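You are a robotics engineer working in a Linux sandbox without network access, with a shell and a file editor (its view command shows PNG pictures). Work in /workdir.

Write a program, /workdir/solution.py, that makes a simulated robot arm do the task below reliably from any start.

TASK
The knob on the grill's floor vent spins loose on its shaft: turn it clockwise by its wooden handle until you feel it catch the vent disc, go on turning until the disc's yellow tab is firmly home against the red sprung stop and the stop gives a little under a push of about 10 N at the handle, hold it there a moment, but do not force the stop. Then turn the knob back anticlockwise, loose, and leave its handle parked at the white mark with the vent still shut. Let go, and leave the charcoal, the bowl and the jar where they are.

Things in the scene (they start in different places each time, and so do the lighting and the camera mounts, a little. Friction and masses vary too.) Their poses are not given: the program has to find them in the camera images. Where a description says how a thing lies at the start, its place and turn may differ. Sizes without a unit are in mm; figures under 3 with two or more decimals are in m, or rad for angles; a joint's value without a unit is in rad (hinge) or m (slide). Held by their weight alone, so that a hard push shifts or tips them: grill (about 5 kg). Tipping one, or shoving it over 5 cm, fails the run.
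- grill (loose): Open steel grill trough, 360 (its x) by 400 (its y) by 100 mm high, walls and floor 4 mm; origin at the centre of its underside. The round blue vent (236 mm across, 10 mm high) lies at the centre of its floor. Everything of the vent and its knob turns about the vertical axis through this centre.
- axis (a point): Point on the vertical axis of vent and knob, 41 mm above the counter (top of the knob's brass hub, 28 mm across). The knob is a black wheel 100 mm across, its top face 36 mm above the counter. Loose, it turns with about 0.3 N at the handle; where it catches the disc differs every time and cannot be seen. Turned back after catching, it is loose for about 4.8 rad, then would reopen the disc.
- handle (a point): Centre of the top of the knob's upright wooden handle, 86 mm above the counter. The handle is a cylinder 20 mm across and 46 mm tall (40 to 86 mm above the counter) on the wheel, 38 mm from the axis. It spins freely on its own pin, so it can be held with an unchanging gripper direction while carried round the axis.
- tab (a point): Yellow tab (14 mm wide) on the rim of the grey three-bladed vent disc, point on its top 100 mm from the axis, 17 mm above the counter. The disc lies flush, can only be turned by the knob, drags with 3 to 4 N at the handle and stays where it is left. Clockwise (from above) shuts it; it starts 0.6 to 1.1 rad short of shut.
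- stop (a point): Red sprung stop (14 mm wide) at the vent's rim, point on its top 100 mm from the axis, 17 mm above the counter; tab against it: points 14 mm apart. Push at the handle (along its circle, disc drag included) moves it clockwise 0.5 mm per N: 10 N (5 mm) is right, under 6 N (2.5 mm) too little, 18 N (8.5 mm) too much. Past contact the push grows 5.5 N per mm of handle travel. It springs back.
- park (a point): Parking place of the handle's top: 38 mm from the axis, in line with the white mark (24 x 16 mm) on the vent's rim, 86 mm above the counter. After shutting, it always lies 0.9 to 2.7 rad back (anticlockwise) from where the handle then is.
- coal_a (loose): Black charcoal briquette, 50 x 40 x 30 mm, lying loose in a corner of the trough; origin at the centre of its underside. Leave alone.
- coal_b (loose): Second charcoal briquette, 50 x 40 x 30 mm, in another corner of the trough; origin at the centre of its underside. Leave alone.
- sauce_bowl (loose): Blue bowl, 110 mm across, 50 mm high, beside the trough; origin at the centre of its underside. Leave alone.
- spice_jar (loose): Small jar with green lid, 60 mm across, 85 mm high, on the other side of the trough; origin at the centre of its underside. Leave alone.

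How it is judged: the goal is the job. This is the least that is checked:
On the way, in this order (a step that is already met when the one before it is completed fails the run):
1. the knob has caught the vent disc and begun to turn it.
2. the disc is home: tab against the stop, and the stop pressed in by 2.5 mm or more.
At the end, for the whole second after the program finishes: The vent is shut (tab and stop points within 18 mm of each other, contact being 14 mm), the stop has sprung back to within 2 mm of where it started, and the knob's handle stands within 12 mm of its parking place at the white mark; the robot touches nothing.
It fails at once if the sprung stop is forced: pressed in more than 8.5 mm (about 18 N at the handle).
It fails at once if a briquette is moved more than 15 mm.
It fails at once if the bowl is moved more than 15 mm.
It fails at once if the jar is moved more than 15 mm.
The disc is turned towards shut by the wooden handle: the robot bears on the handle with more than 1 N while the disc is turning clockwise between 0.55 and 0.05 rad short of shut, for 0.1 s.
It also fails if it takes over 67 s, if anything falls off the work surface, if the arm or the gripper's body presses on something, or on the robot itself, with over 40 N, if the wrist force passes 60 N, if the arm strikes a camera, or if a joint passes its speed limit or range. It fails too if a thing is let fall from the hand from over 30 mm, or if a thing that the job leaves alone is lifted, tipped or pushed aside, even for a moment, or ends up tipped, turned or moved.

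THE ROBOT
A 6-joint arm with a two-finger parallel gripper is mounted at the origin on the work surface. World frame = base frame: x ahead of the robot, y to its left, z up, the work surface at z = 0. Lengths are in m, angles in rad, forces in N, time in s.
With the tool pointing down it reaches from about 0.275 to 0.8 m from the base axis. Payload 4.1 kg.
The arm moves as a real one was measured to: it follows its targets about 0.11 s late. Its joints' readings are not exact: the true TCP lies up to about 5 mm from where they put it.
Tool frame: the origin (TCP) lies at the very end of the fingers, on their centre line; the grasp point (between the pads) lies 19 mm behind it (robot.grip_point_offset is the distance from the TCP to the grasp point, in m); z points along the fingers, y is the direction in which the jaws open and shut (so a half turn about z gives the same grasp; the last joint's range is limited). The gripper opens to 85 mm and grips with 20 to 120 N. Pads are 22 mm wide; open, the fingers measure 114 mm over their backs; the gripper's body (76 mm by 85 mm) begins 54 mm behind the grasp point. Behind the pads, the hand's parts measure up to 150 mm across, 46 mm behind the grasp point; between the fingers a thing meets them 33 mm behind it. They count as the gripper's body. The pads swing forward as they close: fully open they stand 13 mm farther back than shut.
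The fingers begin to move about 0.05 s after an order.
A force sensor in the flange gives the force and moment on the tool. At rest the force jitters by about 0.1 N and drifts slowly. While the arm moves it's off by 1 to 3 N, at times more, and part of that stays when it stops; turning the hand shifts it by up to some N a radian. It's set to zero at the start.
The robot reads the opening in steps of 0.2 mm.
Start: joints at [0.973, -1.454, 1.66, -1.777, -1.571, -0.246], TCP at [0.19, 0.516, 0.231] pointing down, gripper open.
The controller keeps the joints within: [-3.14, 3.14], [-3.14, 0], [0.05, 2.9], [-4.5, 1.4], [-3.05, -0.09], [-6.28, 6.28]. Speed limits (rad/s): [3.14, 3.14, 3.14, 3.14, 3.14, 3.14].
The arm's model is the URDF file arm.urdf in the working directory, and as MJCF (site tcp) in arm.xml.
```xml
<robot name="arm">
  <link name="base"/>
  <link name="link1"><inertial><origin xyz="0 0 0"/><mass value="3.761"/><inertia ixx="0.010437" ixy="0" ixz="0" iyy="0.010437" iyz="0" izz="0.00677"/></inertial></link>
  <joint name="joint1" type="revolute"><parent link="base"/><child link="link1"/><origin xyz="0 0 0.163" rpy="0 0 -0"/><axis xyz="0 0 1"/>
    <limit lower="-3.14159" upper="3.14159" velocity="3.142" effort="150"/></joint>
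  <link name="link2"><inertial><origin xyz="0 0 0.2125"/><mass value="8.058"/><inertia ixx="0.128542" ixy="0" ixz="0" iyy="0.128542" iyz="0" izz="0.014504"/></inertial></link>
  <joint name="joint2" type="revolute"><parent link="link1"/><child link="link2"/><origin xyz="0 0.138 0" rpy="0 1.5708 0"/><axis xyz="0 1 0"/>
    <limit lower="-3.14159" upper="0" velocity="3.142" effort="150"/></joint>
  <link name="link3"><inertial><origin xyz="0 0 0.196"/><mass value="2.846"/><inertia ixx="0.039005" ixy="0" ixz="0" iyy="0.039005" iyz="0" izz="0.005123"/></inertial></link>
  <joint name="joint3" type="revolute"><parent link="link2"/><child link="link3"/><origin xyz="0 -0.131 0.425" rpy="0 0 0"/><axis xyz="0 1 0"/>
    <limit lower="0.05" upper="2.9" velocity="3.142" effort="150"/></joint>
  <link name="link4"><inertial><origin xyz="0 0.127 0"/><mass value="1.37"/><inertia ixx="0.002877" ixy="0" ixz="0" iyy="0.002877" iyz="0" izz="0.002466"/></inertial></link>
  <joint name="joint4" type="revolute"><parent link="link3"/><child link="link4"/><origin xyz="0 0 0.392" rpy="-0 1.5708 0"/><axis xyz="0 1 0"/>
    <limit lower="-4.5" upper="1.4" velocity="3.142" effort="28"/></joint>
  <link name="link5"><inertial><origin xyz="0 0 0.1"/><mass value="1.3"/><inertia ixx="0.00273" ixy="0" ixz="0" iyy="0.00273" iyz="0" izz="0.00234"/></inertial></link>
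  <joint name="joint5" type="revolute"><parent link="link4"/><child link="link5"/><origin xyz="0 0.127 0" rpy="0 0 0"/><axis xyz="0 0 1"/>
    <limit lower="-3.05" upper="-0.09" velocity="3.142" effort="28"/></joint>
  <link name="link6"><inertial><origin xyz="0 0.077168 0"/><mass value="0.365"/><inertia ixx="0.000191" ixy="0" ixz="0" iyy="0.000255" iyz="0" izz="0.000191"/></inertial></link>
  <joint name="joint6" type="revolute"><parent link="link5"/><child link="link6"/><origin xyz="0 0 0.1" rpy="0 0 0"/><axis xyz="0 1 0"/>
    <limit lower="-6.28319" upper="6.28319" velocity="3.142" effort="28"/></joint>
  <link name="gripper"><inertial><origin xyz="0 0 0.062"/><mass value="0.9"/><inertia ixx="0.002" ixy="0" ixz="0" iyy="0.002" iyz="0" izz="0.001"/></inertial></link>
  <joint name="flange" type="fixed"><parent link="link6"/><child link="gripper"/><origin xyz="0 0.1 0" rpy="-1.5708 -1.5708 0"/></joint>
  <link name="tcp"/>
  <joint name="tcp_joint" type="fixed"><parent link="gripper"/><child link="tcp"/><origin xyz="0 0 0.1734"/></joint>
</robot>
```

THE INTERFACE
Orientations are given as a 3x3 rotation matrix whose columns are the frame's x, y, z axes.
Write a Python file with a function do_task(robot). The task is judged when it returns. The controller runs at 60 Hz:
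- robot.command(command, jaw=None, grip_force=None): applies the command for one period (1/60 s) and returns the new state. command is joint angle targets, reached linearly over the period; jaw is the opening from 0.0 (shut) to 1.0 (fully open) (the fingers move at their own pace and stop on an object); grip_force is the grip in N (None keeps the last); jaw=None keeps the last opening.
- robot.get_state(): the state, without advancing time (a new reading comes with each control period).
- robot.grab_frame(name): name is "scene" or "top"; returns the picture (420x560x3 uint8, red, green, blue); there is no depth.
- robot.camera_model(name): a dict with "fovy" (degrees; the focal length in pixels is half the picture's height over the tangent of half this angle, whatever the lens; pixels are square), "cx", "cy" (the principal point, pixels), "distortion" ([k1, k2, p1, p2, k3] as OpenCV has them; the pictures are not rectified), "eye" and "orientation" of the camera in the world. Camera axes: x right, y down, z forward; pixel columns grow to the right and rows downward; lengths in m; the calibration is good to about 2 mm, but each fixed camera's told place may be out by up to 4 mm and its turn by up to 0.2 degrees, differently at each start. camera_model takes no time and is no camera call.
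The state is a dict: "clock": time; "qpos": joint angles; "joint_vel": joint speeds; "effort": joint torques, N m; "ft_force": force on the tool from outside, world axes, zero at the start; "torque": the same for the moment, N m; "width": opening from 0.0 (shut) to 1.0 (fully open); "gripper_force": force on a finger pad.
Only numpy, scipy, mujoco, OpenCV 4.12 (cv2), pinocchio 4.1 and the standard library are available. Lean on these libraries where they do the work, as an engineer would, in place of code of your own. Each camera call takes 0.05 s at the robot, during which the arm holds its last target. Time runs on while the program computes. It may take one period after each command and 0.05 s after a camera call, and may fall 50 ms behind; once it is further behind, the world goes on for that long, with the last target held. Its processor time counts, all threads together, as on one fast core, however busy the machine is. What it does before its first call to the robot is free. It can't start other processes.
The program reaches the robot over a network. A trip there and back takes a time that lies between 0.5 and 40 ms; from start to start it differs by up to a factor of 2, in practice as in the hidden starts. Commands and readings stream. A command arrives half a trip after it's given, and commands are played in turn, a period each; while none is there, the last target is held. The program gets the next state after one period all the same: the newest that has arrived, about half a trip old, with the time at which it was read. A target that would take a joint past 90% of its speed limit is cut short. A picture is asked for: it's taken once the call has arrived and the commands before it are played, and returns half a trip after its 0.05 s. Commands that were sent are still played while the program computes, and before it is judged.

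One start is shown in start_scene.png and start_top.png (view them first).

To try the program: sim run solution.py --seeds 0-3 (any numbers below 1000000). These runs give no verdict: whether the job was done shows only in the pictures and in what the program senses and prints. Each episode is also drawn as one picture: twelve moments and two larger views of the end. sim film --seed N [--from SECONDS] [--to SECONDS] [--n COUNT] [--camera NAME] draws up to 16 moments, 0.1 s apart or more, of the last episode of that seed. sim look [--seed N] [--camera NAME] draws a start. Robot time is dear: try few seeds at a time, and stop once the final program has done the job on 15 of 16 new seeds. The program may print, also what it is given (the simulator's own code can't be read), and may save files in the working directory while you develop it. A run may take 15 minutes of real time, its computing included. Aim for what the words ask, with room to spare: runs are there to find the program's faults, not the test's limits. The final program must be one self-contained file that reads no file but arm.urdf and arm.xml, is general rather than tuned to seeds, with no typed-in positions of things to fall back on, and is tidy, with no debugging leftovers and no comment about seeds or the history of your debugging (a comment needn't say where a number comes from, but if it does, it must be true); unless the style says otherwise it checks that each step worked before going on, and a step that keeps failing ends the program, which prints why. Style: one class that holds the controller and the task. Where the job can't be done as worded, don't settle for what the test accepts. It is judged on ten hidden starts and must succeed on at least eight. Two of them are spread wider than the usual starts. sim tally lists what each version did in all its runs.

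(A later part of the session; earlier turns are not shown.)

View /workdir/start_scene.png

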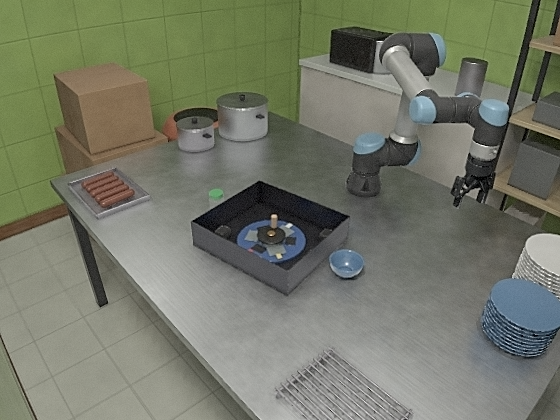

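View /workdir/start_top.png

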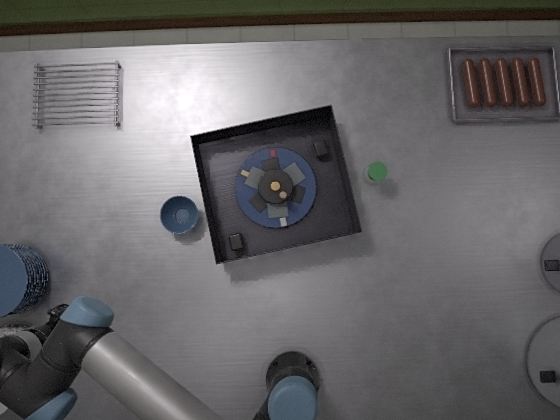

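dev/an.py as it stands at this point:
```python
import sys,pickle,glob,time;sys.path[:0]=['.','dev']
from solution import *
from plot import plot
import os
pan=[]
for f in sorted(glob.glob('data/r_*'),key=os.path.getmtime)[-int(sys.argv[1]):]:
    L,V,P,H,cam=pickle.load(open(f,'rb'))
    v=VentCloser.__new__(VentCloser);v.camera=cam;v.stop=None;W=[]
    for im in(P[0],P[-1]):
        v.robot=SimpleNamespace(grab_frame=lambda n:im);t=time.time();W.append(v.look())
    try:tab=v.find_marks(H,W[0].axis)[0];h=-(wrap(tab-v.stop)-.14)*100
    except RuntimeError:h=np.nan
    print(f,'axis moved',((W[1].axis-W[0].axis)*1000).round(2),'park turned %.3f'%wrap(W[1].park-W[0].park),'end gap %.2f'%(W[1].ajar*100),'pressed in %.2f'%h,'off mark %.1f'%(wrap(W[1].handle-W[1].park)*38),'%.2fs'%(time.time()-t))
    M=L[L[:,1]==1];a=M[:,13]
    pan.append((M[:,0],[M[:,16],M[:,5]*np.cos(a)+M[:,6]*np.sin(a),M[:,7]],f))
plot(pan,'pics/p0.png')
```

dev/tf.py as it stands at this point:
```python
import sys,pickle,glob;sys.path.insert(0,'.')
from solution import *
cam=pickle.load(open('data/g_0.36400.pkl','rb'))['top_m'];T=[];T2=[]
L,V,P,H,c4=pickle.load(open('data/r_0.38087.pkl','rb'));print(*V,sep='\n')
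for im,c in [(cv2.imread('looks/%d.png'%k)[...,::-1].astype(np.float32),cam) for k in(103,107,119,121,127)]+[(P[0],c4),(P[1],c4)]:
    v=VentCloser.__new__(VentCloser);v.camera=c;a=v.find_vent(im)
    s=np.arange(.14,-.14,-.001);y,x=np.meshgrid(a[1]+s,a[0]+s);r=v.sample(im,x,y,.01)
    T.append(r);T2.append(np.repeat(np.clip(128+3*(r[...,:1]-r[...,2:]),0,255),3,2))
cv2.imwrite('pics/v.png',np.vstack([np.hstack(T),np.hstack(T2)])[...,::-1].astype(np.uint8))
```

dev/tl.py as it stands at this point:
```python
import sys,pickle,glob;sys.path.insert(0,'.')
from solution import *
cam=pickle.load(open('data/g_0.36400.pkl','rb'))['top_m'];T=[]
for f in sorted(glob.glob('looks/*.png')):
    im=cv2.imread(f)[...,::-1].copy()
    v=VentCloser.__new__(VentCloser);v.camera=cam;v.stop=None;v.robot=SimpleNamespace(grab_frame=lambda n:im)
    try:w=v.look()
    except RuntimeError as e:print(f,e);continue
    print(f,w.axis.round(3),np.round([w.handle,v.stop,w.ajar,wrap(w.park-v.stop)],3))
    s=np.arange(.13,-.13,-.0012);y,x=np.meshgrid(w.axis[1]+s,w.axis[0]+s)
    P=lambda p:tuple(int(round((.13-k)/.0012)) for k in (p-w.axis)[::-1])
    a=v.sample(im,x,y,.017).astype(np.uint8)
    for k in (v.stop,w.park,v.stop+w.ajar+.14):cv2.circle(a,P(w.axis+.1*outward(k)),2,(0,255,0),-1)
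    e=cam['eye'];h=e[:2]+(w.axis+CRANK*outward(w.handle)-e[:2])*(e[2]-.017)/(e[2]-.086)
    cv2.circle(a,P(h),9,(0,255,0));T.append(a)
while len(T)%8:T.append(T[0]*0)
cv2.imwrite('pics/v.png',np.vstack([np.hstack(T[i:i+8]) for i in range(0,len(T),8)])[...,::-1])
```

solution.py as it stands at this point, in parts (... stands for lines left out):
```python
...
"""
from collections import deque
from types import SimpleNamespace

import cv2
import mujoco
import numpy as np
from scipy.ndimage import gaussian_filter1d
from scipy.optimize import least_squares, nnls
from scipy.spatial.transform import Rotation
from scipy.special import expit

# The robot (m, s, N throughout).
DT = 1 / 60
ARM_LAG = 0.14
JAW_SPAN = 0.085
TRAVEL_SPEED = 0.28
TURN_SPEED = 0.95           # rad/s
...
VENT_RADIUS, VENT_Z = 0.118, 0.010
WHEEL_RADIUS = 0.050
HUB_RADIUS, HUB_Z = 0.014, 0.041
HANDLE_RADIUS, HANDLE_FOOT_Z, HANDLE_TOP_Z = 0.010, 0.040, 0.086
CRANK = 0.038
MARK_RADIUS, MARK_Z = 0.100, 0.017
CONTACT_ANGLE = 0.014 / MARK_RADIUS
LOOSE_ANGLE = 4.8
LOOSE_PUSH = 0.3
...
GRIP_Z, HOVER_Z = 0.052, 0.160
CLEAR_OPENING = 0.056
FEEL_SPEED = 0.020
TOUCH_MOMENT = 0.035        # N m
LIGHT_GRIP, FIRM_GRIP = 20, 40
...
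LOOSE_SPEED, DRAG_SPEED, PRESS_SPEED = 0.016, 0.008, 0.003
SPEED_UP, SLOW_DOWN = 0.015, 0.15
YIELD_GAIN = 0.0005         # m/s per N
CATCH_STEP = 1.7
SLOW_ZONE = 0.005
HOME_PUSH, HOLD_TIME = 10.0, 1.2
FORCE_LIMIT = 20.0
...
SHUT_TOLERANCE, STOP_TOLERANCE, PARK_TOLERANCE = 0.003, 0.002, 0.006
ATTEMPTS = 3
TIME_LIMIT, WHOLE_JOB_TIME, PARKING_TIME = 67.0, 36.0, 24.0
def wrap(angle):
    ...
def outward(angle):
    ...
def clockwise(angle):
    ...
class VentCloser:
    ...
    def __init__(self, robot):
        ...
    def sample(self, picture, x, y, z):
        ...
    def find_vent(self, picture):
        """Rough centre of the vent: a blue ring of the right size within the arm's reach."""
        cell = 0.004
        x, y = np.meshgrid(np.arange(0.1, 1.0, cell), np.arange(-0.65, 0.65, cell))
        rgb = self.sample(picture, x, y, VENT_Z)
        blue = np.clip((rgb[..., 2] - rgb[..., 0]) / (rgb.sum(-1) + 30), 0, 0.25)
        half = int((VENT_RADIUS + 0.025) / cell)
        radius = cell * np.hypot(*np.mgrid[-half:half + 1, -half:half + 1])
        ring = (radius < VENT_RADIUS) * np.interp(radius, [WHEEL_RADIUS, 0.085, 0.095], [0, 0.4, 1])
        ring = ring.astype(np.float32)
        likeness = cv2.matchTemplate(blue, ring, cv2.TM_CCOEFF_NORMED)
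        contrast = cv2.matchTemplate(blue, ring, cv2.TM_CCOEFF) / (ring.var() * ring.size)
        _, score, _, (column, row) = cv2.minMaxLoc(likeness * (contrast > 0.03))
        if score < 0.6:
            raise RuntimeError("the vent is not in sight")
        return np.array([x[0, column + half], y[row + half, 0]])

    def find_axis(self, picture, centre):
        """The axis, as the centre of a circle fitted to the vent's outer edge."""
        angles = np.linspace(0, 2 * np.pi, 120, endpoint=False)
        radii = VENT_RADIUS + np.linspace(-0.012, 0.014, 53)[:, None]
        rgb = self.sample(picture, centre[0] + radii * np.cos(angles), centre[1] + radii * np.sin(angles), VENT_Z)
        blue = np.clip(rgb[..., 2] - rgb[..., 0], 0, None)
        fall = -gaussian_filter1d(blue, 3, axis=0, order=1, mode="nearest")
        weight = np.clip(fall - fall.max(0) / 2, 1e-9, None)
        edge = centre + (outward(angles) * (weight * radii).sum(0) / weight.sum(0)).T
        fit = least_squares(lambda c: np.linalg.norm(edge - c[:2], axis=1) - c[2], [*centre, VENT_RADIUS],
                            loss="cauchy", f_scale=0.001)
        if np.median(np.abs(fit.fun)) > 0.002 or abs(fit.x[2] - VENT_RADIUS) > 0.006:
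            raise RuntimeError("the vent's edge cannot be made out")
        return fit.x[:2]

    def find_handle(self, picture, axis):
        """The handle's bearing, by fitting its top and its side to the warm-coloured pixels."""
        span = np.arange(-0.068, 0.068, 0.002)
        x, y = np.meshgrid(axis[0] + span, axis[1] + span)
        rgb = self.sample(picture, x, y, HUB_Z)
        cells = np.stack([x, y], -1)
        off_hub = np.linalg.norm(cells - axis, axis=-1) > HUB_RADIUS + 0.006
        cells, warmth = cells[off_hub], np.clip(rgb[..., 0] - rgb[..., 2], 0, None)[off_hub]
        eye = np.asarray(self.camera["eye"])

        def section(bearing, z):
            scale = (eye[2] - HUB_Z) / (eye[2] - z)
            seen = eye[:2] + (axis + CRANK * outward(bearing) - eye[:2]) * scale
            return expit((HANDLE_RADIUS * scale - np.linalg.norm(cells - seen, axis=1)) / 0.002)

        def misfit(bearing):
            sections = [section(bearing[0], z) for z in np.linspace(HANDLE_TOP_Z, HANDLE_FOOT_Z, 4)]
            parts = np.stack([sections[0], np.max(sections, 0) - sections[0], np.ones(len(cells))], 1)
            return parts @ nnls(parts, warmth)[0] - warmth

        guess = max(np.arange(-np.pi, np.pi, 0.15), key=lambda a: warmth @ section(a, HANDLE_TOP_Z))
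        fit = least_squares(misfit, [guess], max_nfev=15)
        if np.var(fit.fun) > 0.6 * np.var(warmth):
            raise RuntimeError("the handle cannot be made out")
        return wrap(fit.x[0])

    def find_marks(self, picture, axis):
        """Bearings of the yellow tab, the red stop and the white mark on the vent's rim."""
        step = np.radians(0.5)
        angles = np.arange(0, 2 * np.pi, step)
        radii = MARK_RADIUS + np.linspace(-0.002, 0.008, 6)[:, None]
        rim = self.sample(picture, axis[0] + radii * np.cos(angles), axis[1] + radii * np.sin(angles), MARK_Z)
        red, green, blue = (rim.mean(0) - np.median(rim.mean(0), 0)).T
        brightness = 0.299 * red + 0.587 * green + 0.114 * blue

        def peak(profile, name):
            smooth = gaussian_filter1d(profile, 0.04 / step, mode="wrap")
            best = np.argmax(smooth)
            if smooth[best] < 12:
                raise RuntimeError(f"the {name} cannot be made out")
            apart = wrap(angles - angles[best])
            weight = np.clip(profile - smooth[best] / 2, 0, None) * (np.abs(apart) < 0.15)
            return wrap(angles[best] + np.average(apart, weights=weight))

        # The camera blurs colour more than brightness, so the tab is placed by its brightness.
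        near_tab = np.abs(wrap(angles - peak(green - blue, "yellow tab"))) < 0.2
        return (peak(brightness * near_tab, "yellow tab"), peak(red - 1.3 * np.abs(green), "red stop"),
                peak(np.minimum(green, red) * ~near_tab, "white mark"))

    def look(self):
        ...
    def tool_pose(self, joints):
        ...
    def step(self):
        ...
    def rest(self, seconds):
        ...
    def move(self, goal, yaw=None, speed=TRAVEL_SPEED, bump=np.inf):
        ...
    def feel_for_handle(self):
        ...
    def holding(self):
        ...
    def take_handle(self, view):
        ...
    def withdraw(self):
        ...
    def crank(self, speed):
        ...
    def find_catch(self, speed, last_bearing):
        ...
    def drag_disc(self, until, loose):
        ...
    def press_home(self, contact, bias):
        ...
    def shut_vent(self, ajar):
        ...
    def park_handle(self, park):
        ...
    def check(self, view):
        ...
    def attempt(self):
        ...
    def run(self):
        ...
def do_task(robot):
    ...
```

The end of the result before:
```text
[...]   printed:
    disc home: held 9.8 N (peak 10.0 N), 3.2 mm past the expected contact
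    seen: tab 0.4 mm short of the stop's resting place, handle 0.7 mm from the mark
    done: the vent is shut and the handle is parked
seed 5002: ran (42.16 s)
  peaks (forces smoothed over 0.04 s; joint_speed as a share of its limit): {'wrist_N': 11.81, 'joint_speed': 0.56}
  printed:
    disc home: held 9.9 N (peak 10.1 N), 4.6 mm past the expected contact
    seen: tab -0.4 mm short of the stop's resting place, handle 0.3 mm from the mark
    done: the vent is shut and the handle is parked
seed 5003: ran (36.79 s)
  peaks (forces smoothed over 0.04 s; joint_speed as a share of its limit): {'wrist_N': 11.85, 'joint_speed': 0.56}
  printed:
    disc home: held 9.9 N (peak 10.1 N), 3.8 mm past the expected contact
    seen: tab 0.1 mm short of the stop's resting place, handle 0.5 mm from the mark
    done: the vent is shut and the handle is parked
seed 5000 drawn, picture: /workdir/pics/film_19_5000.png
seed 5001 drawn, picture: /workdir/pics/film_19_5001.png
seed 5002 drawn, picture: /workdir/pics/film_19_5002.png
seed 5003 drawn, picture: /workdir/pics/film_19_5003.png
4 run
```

```bash
cd /workdir; sim run dev/dev.py --seeds 5000 | tail -8; cat > dev/t5.py <<'E'
import sys,pickle,glob,os;sys.path[:0]=['.']
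from solution import *
f=sorted(glob.glob('data/r_*'),key=os.path.getmtime)[-1];print(f)
L,V,P,H,c=pickle.load(open(f,'rb'));T=[]
for im in P[:2]:
    v=VentCloser.__new__(VentCloser);v.camera=c;a=V[0]['axis']
    s=np.arange(.08,-.08,-.0004);y,x=np.meshgrid(a[1]+s,a[0]+s);r=v.sample(im,x,y,.041)
    T+=[r,np.repeat(np.clip(128+4*(r[...,:1]-r[...,2:]),0,255),3,2)]
cv2.imwrite('pics/v.png',np.hstack(T)[...,::-1].astype(np.uint8))
E
python3 dev/t5.py
```

View /workdir/pics/v.png

```text
    disc home: held 9.9 N (peak 10.1 N), 4.5 mm past the expected contact
    attempt 1 failed: the handle cannot be made out
    attempt 2 failed: the handle cannot be made out
    attempt 3 failed: the handle cannot be made out
    giving up: every attempt failed
    0.36597
seed 5000 drawn, picture: /workdir/pics/film_20_5000.png
1 run
data/r_0.36597.pkl
```

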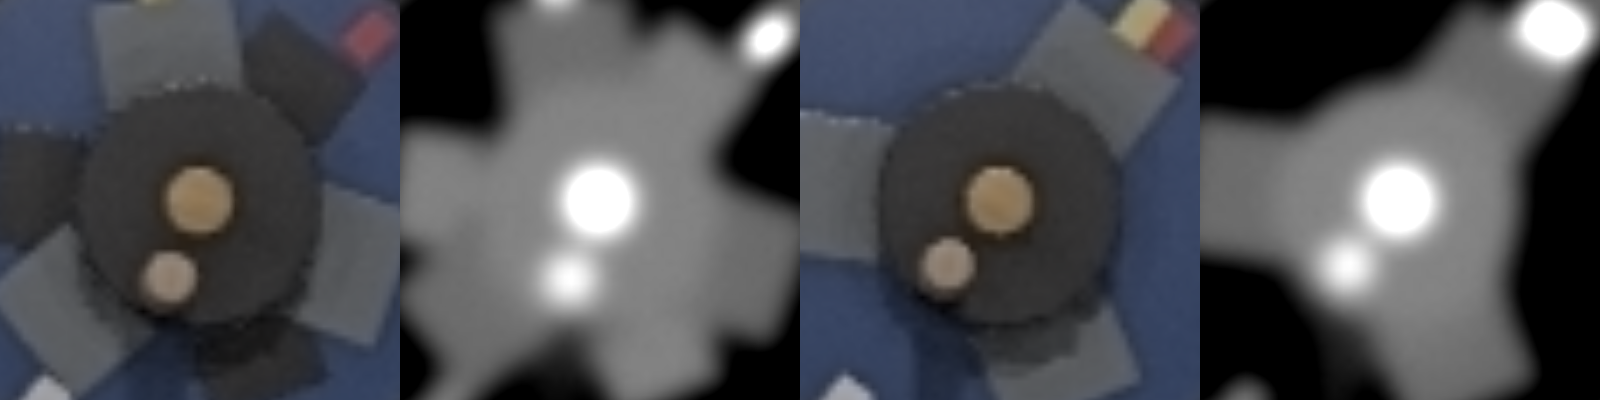

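```bash
cd /workdir; python3 - <<'E'
s=open('solution.py').read()
s=s.replace("""        off_hub = np.linalg.norm(cells - axis, axis=-1) > HUB_RADIUS + 0.006
        cells, warmth = cells[off_hub], np.clip(rgb[..., 0] - rgb[..., 2], 0, None)[off_hub]
""","""        # The hub, the tab and the stop are warm-coloured too, so only the ring between them is used.
        radius = np.linalg.norm(cells - axis, axis=-1)
        ring = (radius > HUB_RADIUS + 0.007) & (radius < span[-1])
        cells, warmth = cells[ring], np.clip(rgb[..., 0] - rgb[..., 2], 0, None)[ring]
""")
s=s.replace("""        rgb = self.sample(picture, centre[0] + radii * np.cos(angles), centre[1] + radii * np.sin(angles), VENT_Z)
""","""        x, y = centre[0] + radii * np.cos(angles), centre[1] + radii * np.sin(angles)
        rgb = self.sample(picture, x, y, VENT_Z)
""")
open('solution.py','w').write(s)
E
for s in $(seq 140 219); do f=$(sim look --seed $s --camera top | awk '{print $2}'); mv $f looks/$s.png; done
cat > dev/tm.py <<'E'
import sys,pickle,glob;sys.path[:0]=['.']
import solution
from solution import *
cam=pickle.load(open('data/g_0.36400.pkl','rb'))['top_m']
R=[];S=[];PK=[];V=np.var;mm=cv2.minMaxLoc;gf=solution.gaussian_filter1d
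def var(x):r=V(x);R.append(r);return r
def m(x):r=mm(x);S.append(r[1]);return r
def g(x,*a,**k):
    r=gf(x,*a,**k)
    if r.ndim==1:PK.append(r.max())
    return r
np.var=var;cv2.minMaxLoc=m;solution.gaussian_filter1d=g
I=[(f,cv2.imread(f)[...,::-1].copy(),cam) for f in sorted(glob.glob('looks/*.png'))]
for f in glob.glob('data/r_*'):
    L,_,P,H,c=pickle.load(open(f,'rb'));I+=[(f,P[0],c),(f,P[-1],c)]
O=[]
for f,im,c in I:
    v=VentCloser.__new__(VentCloser);v.camera=c;v.stop=None;v.robot=SimpleNamespace(grab_frame=lambda n:im)
    try:w=v.look();O.append([*w.axis,w.ajar,wrap(w.park-v.stop)])
    except RuntimeError as e:print(f,e)
O=np.array(O);print(len(I),len(O),O[:120].min(0),O[:120].max(0))
print('misfit',np.sort(np.array(R[::2])/R[1::2]).round(2)[-12:],'score',np.sort(S)[:5],'peaks',np.sort(np.reshape(PK,(-1,4)),0)[:3])
E
python3 dev/tm.py; sed -i 's/sorted(glob.glob(.looks\/\*.png.))/sorted(glob.glob("looks\/*.png"))[40:]/; s/len(T)%8/len(T)%10/; s/i:i+8/i:i+10/; s/len(T),8/len(T),10/' dev/tl.py; python3 dev/tl.py >/dev/null
```

View /workdir/pics/v.png

```text
looks/144.png the red stop cannot be made out
looks/161.png the red stop cannot be made out
looks/180.png the red stop cannot be made out
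looks/198.png the red stop cannot be made out
138 134 [ 0.41376897 -0.22804202 -0.02807675 -3.04259965] [ 0.63908473  0.20335988  1.1064265  -2.97593782]
misfit [0.12 0.12 0.12 0.13 0.14 0.15 0.16 0.17 0.17 0.18 0.19 0.24] score [0.67911136 0.69764608 0.70123446 0.70167667 0.70358014] peaks [[10.948797 11.979833  3.909683  1.619989]
 [19.721178 12.185503 13.780354 24.536041]
 [21.140535 22.220629 19.108368 25.202358]]
```

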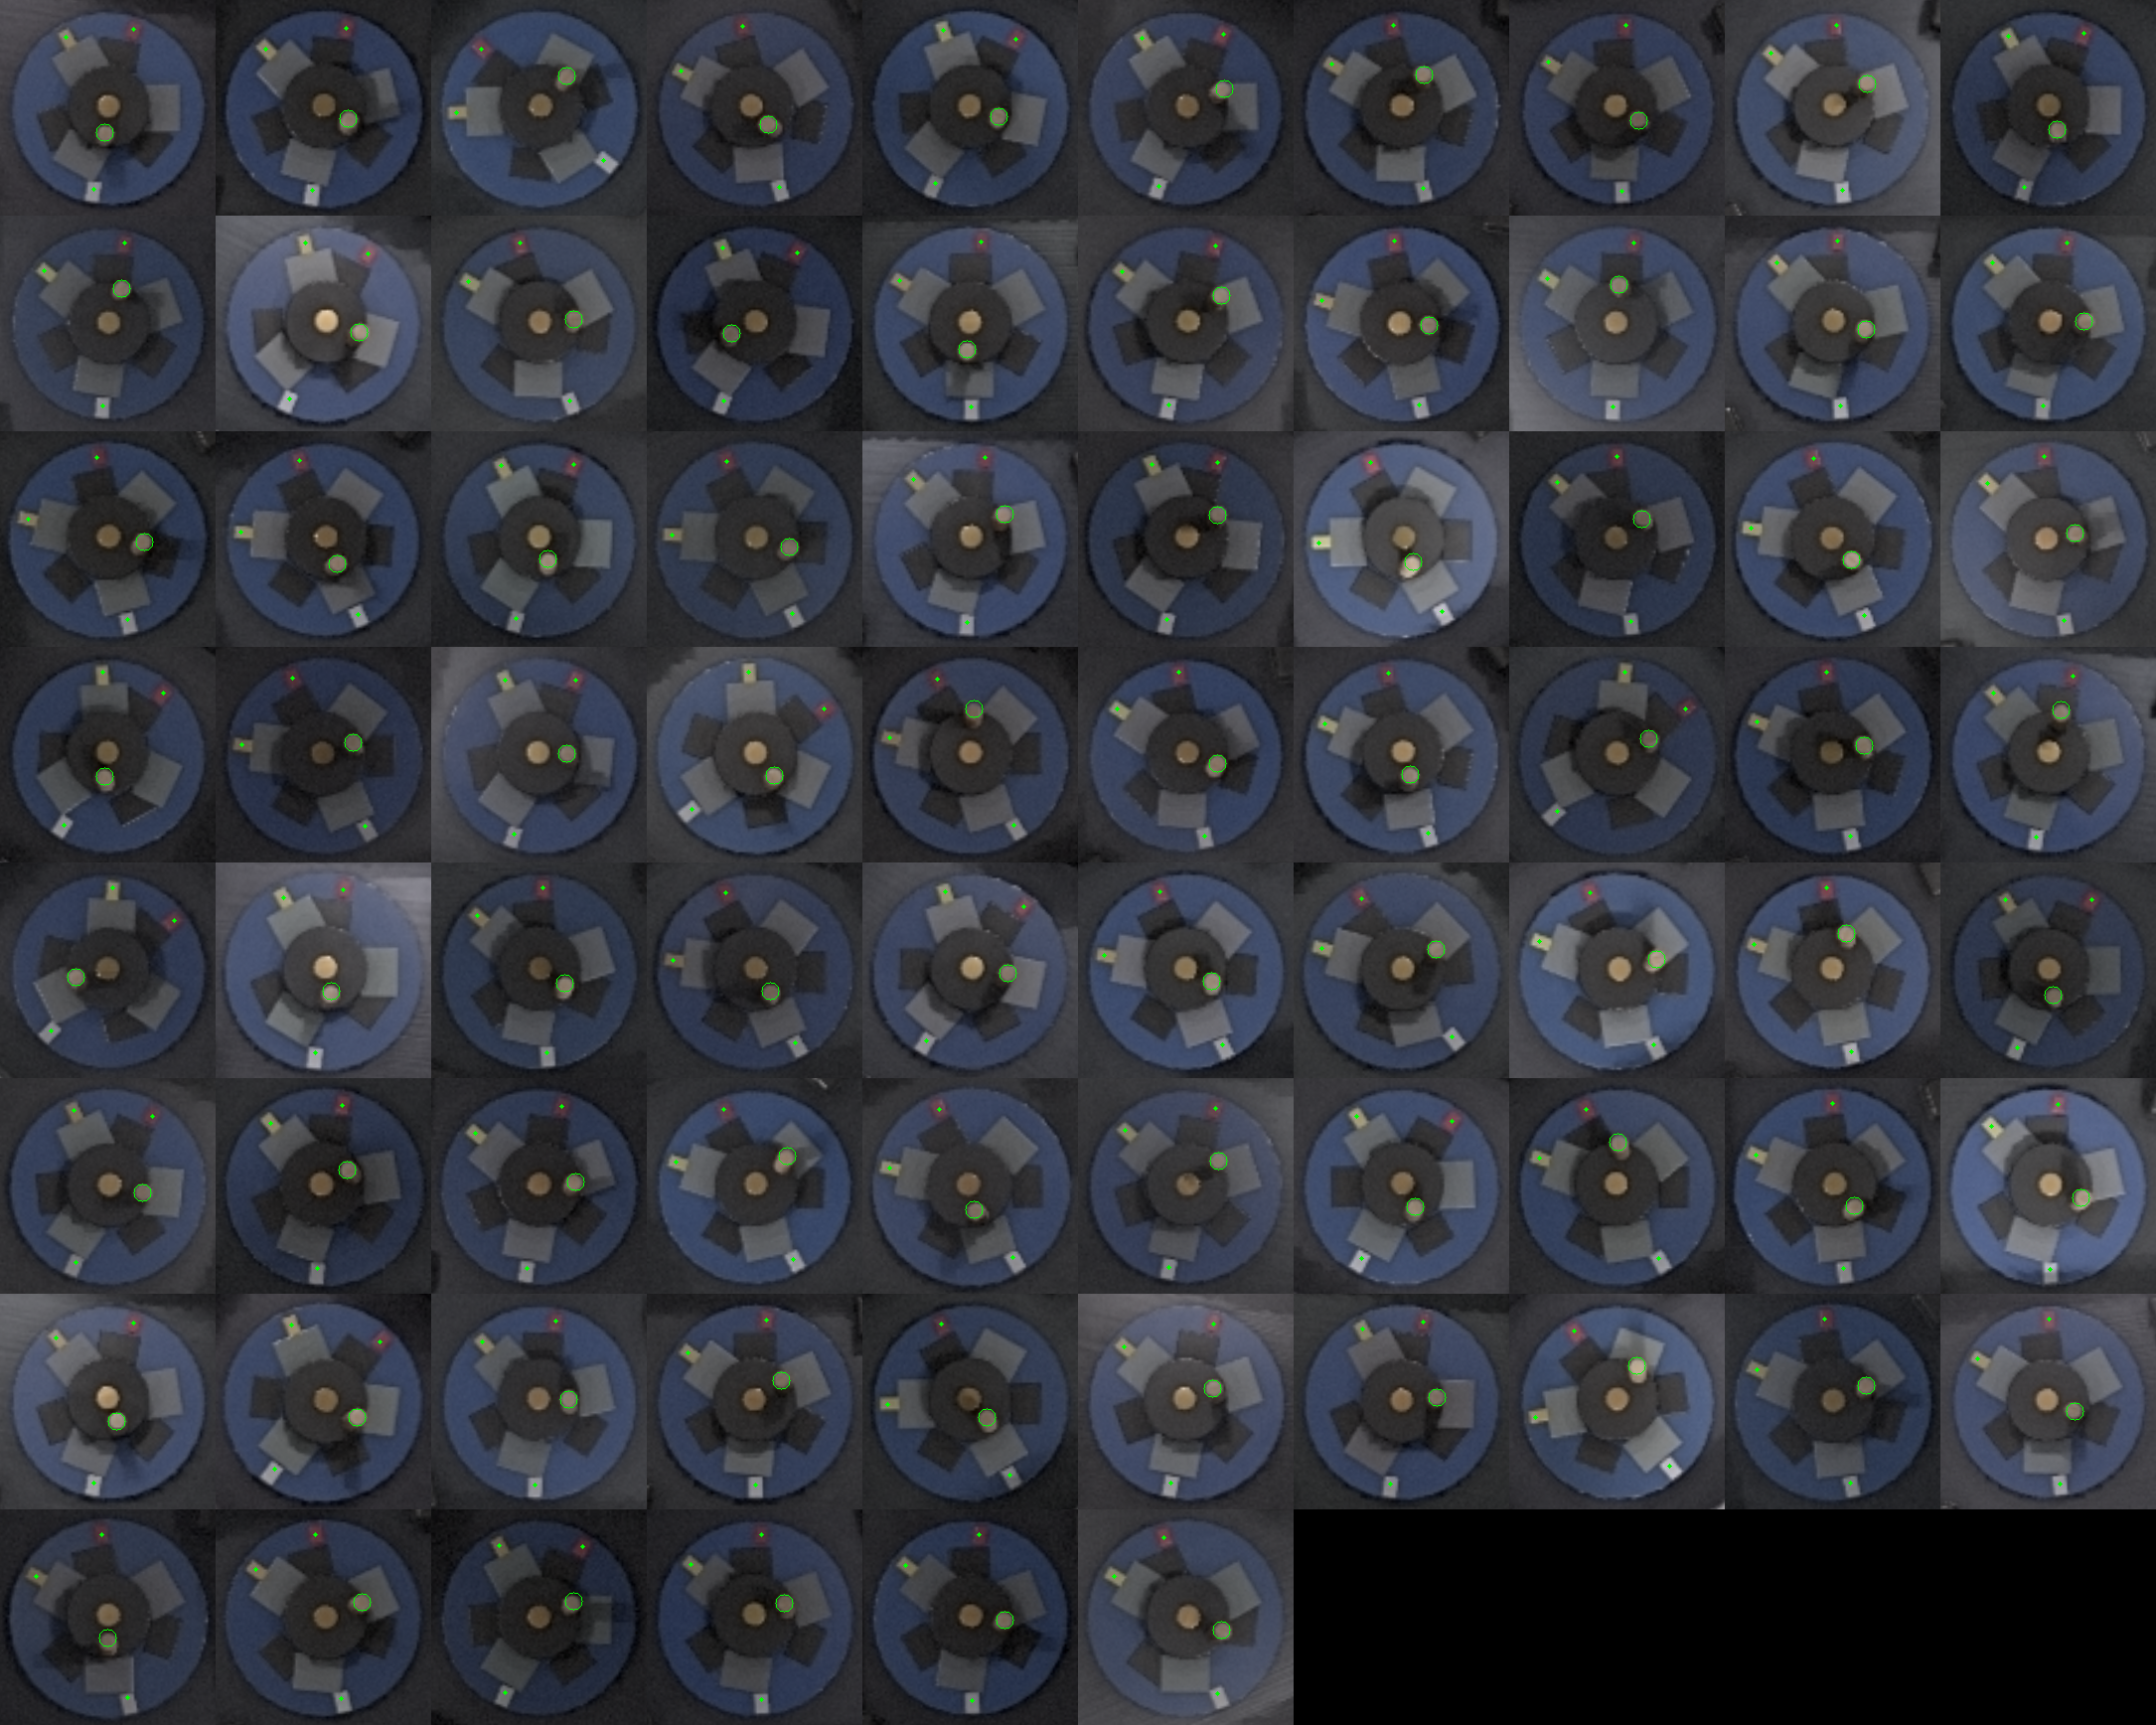

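```bash
cd /workdir; python3 - <<'E'
s=open('solution.py').read()
s=s.replace("import gaussian_filter1d","import gaussian_filter1d, median_filter")
s=s.replace("score < 0.6","score < 0.45")
s=s.replace('''        red, green, blue = (rim.mean(0) - np.median(rim.mean(0), 0)).T
''','''        rim = rim.mean(0)
        red, green, blue = (rim - median_filter(rim, size=(round(1.0 / step), 1), mode="wrap")).T
''')
s=s.replace("smooth[best] < 12","smooth[best] < 8")
s=s.replace('''        return (peak(brightness * near_tab, "yellow tab"), peak(red - 1.3 * np.abs(green), "red stop"),
                peak(np.minimum(green, red) * ~near_tab, "white mark"))
''','''        return (peak(brightness * near_tab, "yellow tab"), peak(red - green, "red stop"),
                peak(np.minimum(green, red) * ~near_tab, "white mark"))
''')
open('solution.py','w').write(s)
E
python3 dev/tm.py
python3 - <<'E'
import sys,pickle,glob;sys.path[:0]=['.','dev']
from solution import *
import solution
cam=pickle.load(open('data/g_0.36400.pkl','rb'))['top_m'];T=[]
gf=solution.gaussian_filter1d;PR=[]
def g(x,*a,**k):
    r=gf(x,*a,**k)
    if r.ndim==1:PR.append(r)
    return r
solution.gaussian_filter1d=g;M=[]
for f in sorted(glob.glob('looks/*.png')):
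    im=cv2.imread(f)[...,::-1].copy();PR.clear()
    v=VentCloser.__new__(VentCloser);v.camera=cam;v.stop=None;v.robot=SimpleNamespace(grab_frame=lambda n:im);w=v.look()
    M.append([np.roll(p,-p.argmax())[30:-30].max()/p.max() for p in PR]+[w.ajar])
    if f[6:9] in('144','161','180','198'):
        s=np.arange(.16,-.16,-.0008);y,x=np.meshgrid(w.axis[1]+s,w.axis[0]+s)
        P=lambda p:tuple(int(round((.16-k)/.0008)) for k in (p-w.axis)[::-1])
        a=v.sample(im,x,y,.017).astype(np.uint8)
        for k in (v.stop,w.park,v.stop+w.ajar+.14):cv2.circle(a,P(w.axis+.1*outward(k)),2,(0,255,0),-1)
        T.append(a)
M=np.array(M);print('runner-up ratio',np.sort(M,0)[-4:].round(2),M[:,4].min())
cv2.imwrite('pics/v.png',np.hstack(T)[...,::-1])
E
```

View /workdir/pics/v.png

```text
138 138 [ 0.41376897 -0.22804202  0.60811884 -3.0204292 ] [ 0.63908473  0.20335988  1.101187   -2.98146717]
misfit [0.12 0.12 0.12 0.13 0.14 0.15 0.16 0.17 0.17 0.18 0.19 0.24] score [0.67911136 0.69764608 0.70123446 0.70167667 0.70358014] peaks [[29.492743 34.338608 24.812365 51.339695]
 [30.307837 36.860516 26.800503 51.734806]
 [30.627499 37.981953 27.687742 51.843704]]
runner-up ratio [[0.6  0.   0.49 0.04 1.09]
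 [0.62 0.   0.5  0.05 1.09]
 [0.62 0.   0.51 0.05 1.1 ]
 [0.63 0.   0.51 0.05 1.1 ]] 0.608118835448599
```

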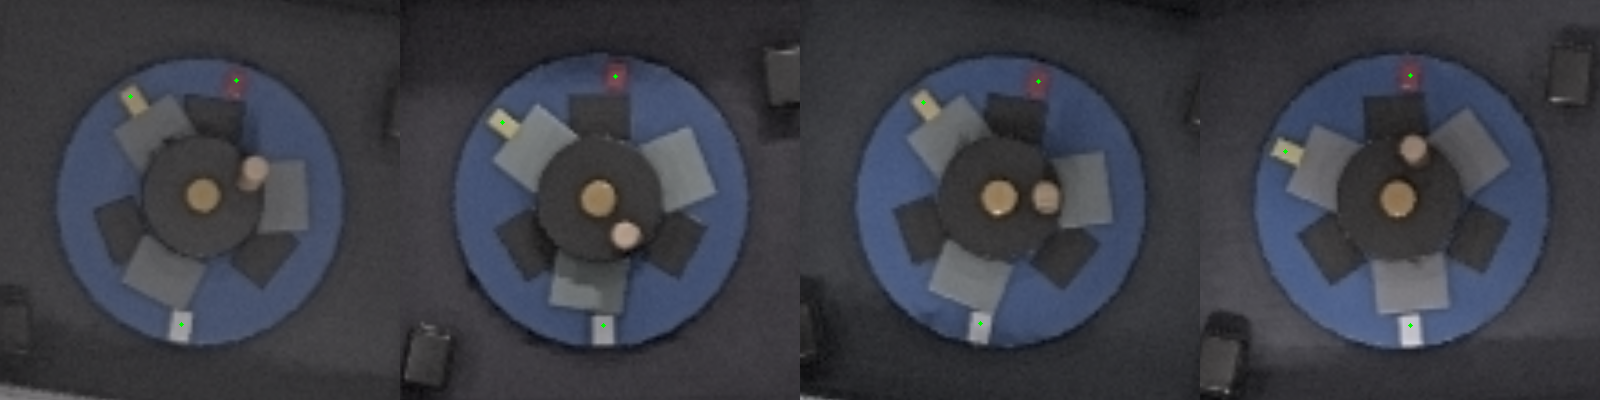

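```bash
cd /workdir; python3 dev/an.py 9; md5sum solution.py; sim run solution.py --seeds 6000-6003 | grep -v drawn; sim run solution.py --seeds 6004-6007
```

```text
data/r_0.39154.pkl axis moved [-0.12 -0.17] park turned -0.000 end gap -0.02 pressed in nan off mark -1.7 0.10s
data/r_0.38087.pkl axis moved [-0.05 -0.06] park turned -0.001 end gap -0.15 pressed in nan off mark 0.1 0.10s
data/r_0.36573.pkl axis moved [-0.12 -0.  ] park turned -0.000 end gap 0.21 pressed in nan off mark -1.1 0.12s
data/r_0.38891.pkl axis moved [-0.03  0.02] park turned 0.000 end gap -0.08 pressed in nan off mark -0.6 0.08s
data/r_0.39047.pkl axis moved [-0.06  0.  ] park turned -0.000 end gap -0.42 pressed in nan off mark 0.2 0.09s
data/r_0.37381.pkl axis moved [0.02 0.03] park turned 0.000 end gap -0.05 pressed in 4.90 off mark -0.6 0.12s
data/r_0.36868.pkl axis moved [-0.03 -0.03] park turned -0.001 end gap 0.02 pressed in 5.31 off mark 1.1 0.13s
data/r_0.36190.pkl axis moved [-0.04 -0.  ] park turned -0.000 end gap 0.13 pressed in 6.87 off mark -2.4 0.15s
data/r_0.36597.pkl axis moved [-0.08  0.02] park turned 0.000 end gap -0.59 pressed in 9.45 off mark -0.1 0.16s
0cec454bff92ef5ae93d29ac676e3eaa  solution.py
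seed 6000: ran (36.04 s)
  peaks (forces smoothed over 0.04 s; joint_speed as a share of its limit): {'wrist_N': 12.37, 'joint_speed': 0.56}
  printed:
    disc home: held 9.9 N (peak 10.1 N), 4.7 mm past the expected contact
    seen: tab -0.2 mm short of the stop's resting place, handle 0.5 mm from the mark
    done: the vent is shut and the handle is parked
seed 6001: ran (38.13 s)
  peaks (forces smoothed over 0.04 s; joint_speed as a share of its limit): {'wrist_N': 10.28, 'joint_speed': 0.56}
  printed:
    disc home: held 9.8 N (peak 10.0 N), 4.6 mm past the expected contact
    seen: tab -0.3 mm short of the stop's resting place, handle 0.0 mm from the mark
    done: the vent is shut and the handle is parked
seed 6002: ran (37.25 s, 0.07 s of it while the program computed)
  peaks (forces smoothed over 0.04 s; joint_speed as a share of its limit): {'wrist_N': 12.57, 'joint_speed': 0.56}
  printed:
    disc home: held 9.8 N (peak 10.1 N), 4.3 mm past the expected contact
    seen: tab -0.1 mm short of the stop's resting place, handle 0.0 mm from the mark
    done: the vent is shut and the handle is parked
seed 6003: ran (37.32 s)
  peaks (forces smoothed over 0.04 s; joint_speed as a share of its limit): {'wrist_N': 9.8, 'joint_speed': 0.56}
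  printed:
    disc home: held 9.9 N (peak 10.1 N), 4.4 mm past the expected contact
    seen: tab -1.0 mm short of the stop's resting place, handle 2.0 mm from the mark
    done: the vent is shut and the handle is parked
4 run
seed 6004: ran (39.87 s)
  peaks (forces smoothed over 0.04 s; joint_speed as a share of its limit): {'wrist_N': 12.43, 'joint_speed': 0.56}
  printed:
    disc home: held 9.9 N (peak 10.1 N), 3.8 mm past the expected contact
    seen: tab -0.1 mm short of the stop's resting place, handle 0.9 mm from the mark
    done: the vent is shut and the handle is parked
seed 6005: ran (39.72 s, 0.23 s of it while the program computed)
  peaks (forces smoothed over 0.04 s; joint_speed as a share of its limit): {'wrist_N': 11.69, 'joint_speed': 0.56}
  printed:
    disc home: held 9.9 N (peak 10.1 N), 3.7 mm past the expected contact
    seen: tab 0.1 mm short of the stop's resting place, handle 1.6 mm from the mark
    done: the vent is shut and the handle is parked
seed 6006: ran (34.84 s, 0.05 s of it while the program computed)
  peaks (forces smoothed over 0.04 s; joint_speed as a share of its limit): {'wrist_N': 11.23, 'joint_speed': 0.56}
  printed:
    disc home: held 9.9 N (peak 10.2 N), 3.1 mm past the expected contact
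    seen: tab -0.5 mm short of the stop's resting place, handle 2.2 mm from the mark
    done: the vent is shut and the handle is parked
seed 6007: ran (40.68 s)
  peaks (forces smoothed over 0.04 s; joint_speed as a share of its limit): {'wrist_N': 12.33, 'joint_speed': 0.56}
  printed:
    disc home: held 9.9 N (peak 10.0 N), 4.2 mm past the expected contact
    seen: tab 0.1 mm short of the stop's resting place, handle 0.7 mm from the mark
    done: the vent is shut and the handle is parked
seed 6004 drawn, picture: /workdir/pics/film_28_6004.png
seed 6005 drawn, picture: /workdir/pics/film_28_6005.png
seed 6006 drawn, picture: /workdir/pics/film_28_6006.png
seed 6007 drawn, picture: /workdir/pics/film_28_6007.png
4 run
```

```bash
cd /workdir; python3 - <<'E'
import sys,pickle,glob;sys.path[:0]=['.']
from solution import *
T=[]
for k in('0.36597','0.36190','0.36868','0.37381','0.39047'):
    L,V,P,H,c=pickle.load(open('data/r_%s.pkl'%k,'rb'))
    v=VentCloser.__new__(VentCloser);v.camera=c;a=V[0]['axis'];s=v.find_marks(P[0],a)[1]
    an,r=np.meshgrid(s+np.linspace(.45,-.25,351),np.linspace(.125,.07,220));col=[];e=[]
    for im in(P[0],H,P[-1]):
        p=v.sample(im,a[0]+r*np.cos(an),a[1]+r*np.sin(an),.017)
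        g=np.gradient(gaussian_filter1d(p[70:120,:,1].mean(0),4));e.append((170+np.argmin(g[170:260])-190)*.2)
        p[:,190]=(0,255,0);p[:,232]=255;col.append(p)
    print(k,'tab/stop boundary past rest, mm: hold %.1f end %.1f'%tuple(e[1:]));T.append(np.vstack(col))
cv2.imwrite('pics/v.png',np.hstack(T)[...,::-1].astype(np.uint8))
E
```

View /workdir/pics/v.png

```text
0.36597 tab/stop boundary past rest, mm: hold 5.8 end 0.8
0.36190 tab/stop boundary past rest, mm: hold 5.6 end 0.4
0.36868 tab/stop boundary past rest, mm: hold 6.0 end 0.2
0.37381 tab/stop boundary past rest, mm: hold 5.6 end 0.0
0.39047 tab/stop boundary past rest, mm: hold 5.2 end -0.4
```

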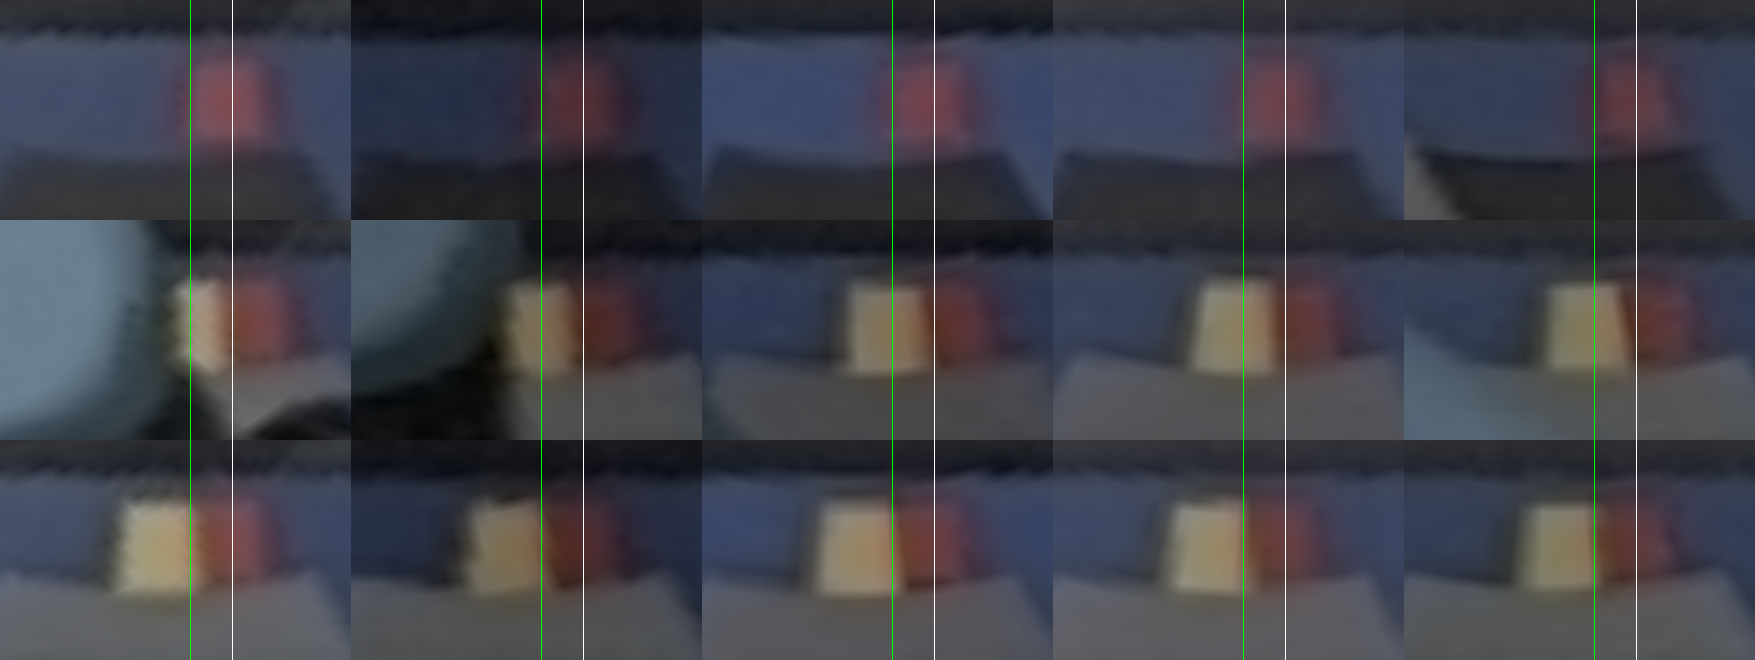

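```bash
cd /workdir; sim run solution.py --seeds 6008-6011 | grep -v drawn; sim run solution.py --seeds 6012-6015; md5sum solution.py; sim tally; cp pics/film_*_6015.png pics/last.png
```

View /workdir/pics/last.png

```text
seed 6008: ran (37.91 s, 0.06 s of it while the program computed)
  peaks (forces smoothed over 0.04 s; joint_speed as a share of its limit): {'wrist_N': 11.4, 'joint_speed': 0.56}
  printed:
    disc home: held 9.9 N (peak 10.1 N), 4.2 mm past the expected contact
    seen: tab -0.1 mm short of the stop's resting place, handle 1.6 mm from the mark
    done: the vent is shut and the handle is parked
seed 6009: ran (36.0 s, 0.07 s of it while the program computed)
  peaks (forces smoothed over 0.04 s; joint_speed as a share of its limit): {'wrist_N': 10.51, 'joint_speed': 0.56}
  printed:
    disc home: held 9.8 N (peak 10.1 N), 4.1 mm past the expected contact
    seen: tab -0.5 mm short of the stop's resting place, handle 0.2 mm from the mark
    done: the vent is shut and the handle is parked
seed 6010: ran (39.0 s)
  peaks (forces smoothed over 0.04 s; joint_speed as a share of its limit): {'wrist_N': 13.3, 'joint_speed': 0.65}
  printed:
    disc home: held 9.9 N (peak 10.0 N), 4.4 mm past the expected contact
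    seen: tab -0.3 mm short of the stop's resting place, handle 0.8 mm from the mark
    done: the vent is shut and the handle is parked
seed 6011: ran (34.88 s, 0.06 s of it while the program computed)
  peaks (forces smoothed over 0.04 s; joint_speed as a share of its limit): {'wrist_N': 11.82, 'joint_speed': 0.59}
  printed:
    disc home: held 9.9 N (peak 10.1 N), 3.9 mm past the expected contact
    seen: tab 0.0 mm short of the stop's resting place, handle 0.1 mm from the mark
    done: the vent is shut and the handle is parked
4 run
seed 6012: ran (39.08 s)
  peaks (forces smoothed over 0.04 s; joint_speed as a share of its limit): {'wrist_N': 12.13, 'joint_speed': 0.56}
  printed:
    disc home: held 9.8 N (peak 10.0 N), 4.1 mm past the expected contact
    seen: tab -0.3 mm short of the stop's resting place, handle 1.2 mm from the mark
    done: the vent is shut and the handle is parked
seed 6013: ran (42.02 s, 0.05 s of it while the program computed)
  peaks (forces smoothed over 0.04 s; joint_speed as a share of its limit): {'wrist_N': 11.66, 'joint_speed': 0.57}
  printed:
    disc home: held 9.9 N (peak 10.1 N), 4.4 mm past the expected contact
    seen: tab 0.0 mm short of the stop's resting place, handle 0.0 mm from the mark
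    done: the vent is shut and the handle is parked
seed 6014: ran (35.25 s, 0.09 s of it while the program computed)
  peaks (forces smoothed over 0.04 s; joint_speed as a share of its limit): {'wrist_N': 11.68, 'joint_speed': 0.56}
  printed:
    disc home: held 9.9 N (peak 10.1 N), 4.5 mm past the expected contact
    seen: tab -0.0 mm short of the stop's resting place, handle 0.5 mm from the mark
    done: the vent is shut and the handle is parked
seed 6015: ran (35.55 s)
  peaks (forces smoothed over 0.04 s; joint_speed as a share of its limit): {'wrist_N': 11.21, 'joint_speed': 0.56}
  printed:
    disc home: held 9.9 N (peak 10.1 N), 3.3 mm past the expected contact
    seen: tab 0.2 mm short of the stop's resting place, handle 1.7 mm from the mark
    done: the vent is shut and the handle is parked
seed 6012 drawn, picture: /workdir/pics/film_36_6012.png
seed 6013 drawn, picture: /workdir/pics/film_36_6013.png
seed 6014 drawn, picture: /workdir/pics/film_36_6014.png
seed 6015 drawn, picture: /workdir/pics/film_36_6015.png
4 run
0cec454bff92ef5ae93d29ac676e3eaa  solution.py
version 1, dev/grab.py: 4 runs, on seeds 0-3; peak wrist force 0 N, highest fall 0 mm, largest shift of a thing to be left alone 0 mm
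version 2, dev/exp.py: 2 runs, on seeds 0-1; peak wrist force 10 N, highest fall 0 mm, largest shift of a thing to be left alone 0 mm
version 3, dev/dev.py: 3 runs, on seeds 2-4; peak wrist force 12 N, highest fall 0 mm, largest shift of a thing to be left alone 0 mm
version 4, dev/dev.py: 4 runs, on seeds 123-125,130; peak wrist force 12 N, highest fall 0 mm, largest shift of a thing to be left alone 0 mm
version 5, dev/f1.py: 1 runs, on seeds 5; peak wrist force 13 N, highest fall 0 mm, largest shift of a thing to be left alone 0 mm
version 6, dev/f2.py: 1 runs, on seeds 2; peak wrist force 12 N, highest fall 0 mm, largest shift of a thing to be left alone 0 mm
version 7, solution.py: 4 runs, on seeds 5000-5003; peak wrist force 12 N, highest fall 0 mm, largest shift of a thing to be left alone 0 mm
version 8, dev/dev.py: 1 runs, on seeds 5000; peak wrist force 12 N, highest fall 0 mm, largest shift of a thing to be left alone 0 mm
version 9, solution.py as it stands: 16 runs, on seeds 6000-6015; peak wrist force 13 N, highest fall 0 mm, largest shift of a thing to be left alone 0 mm
```

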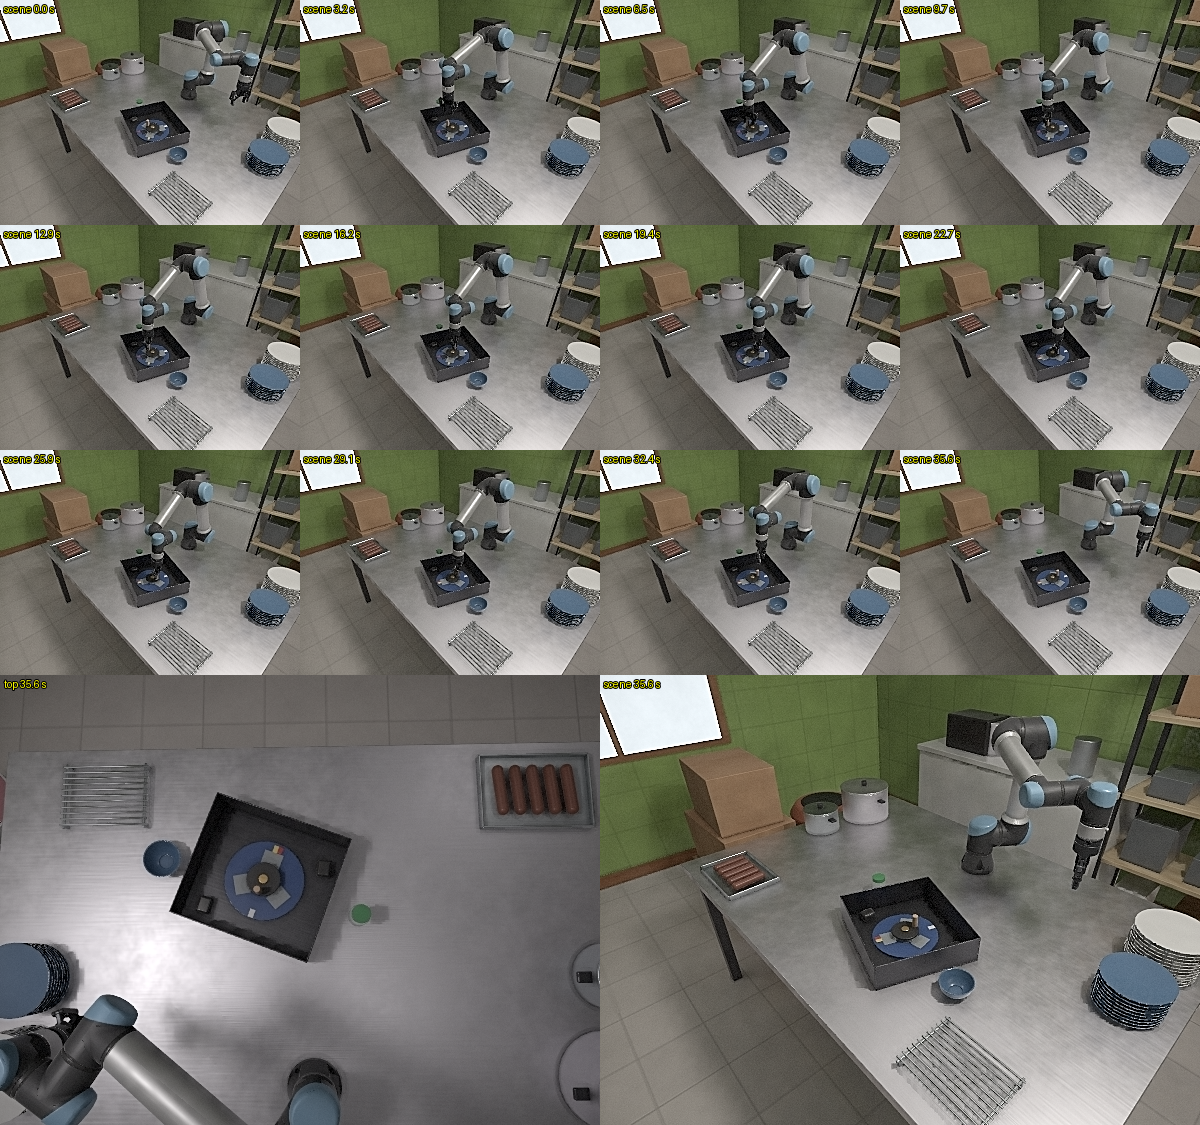

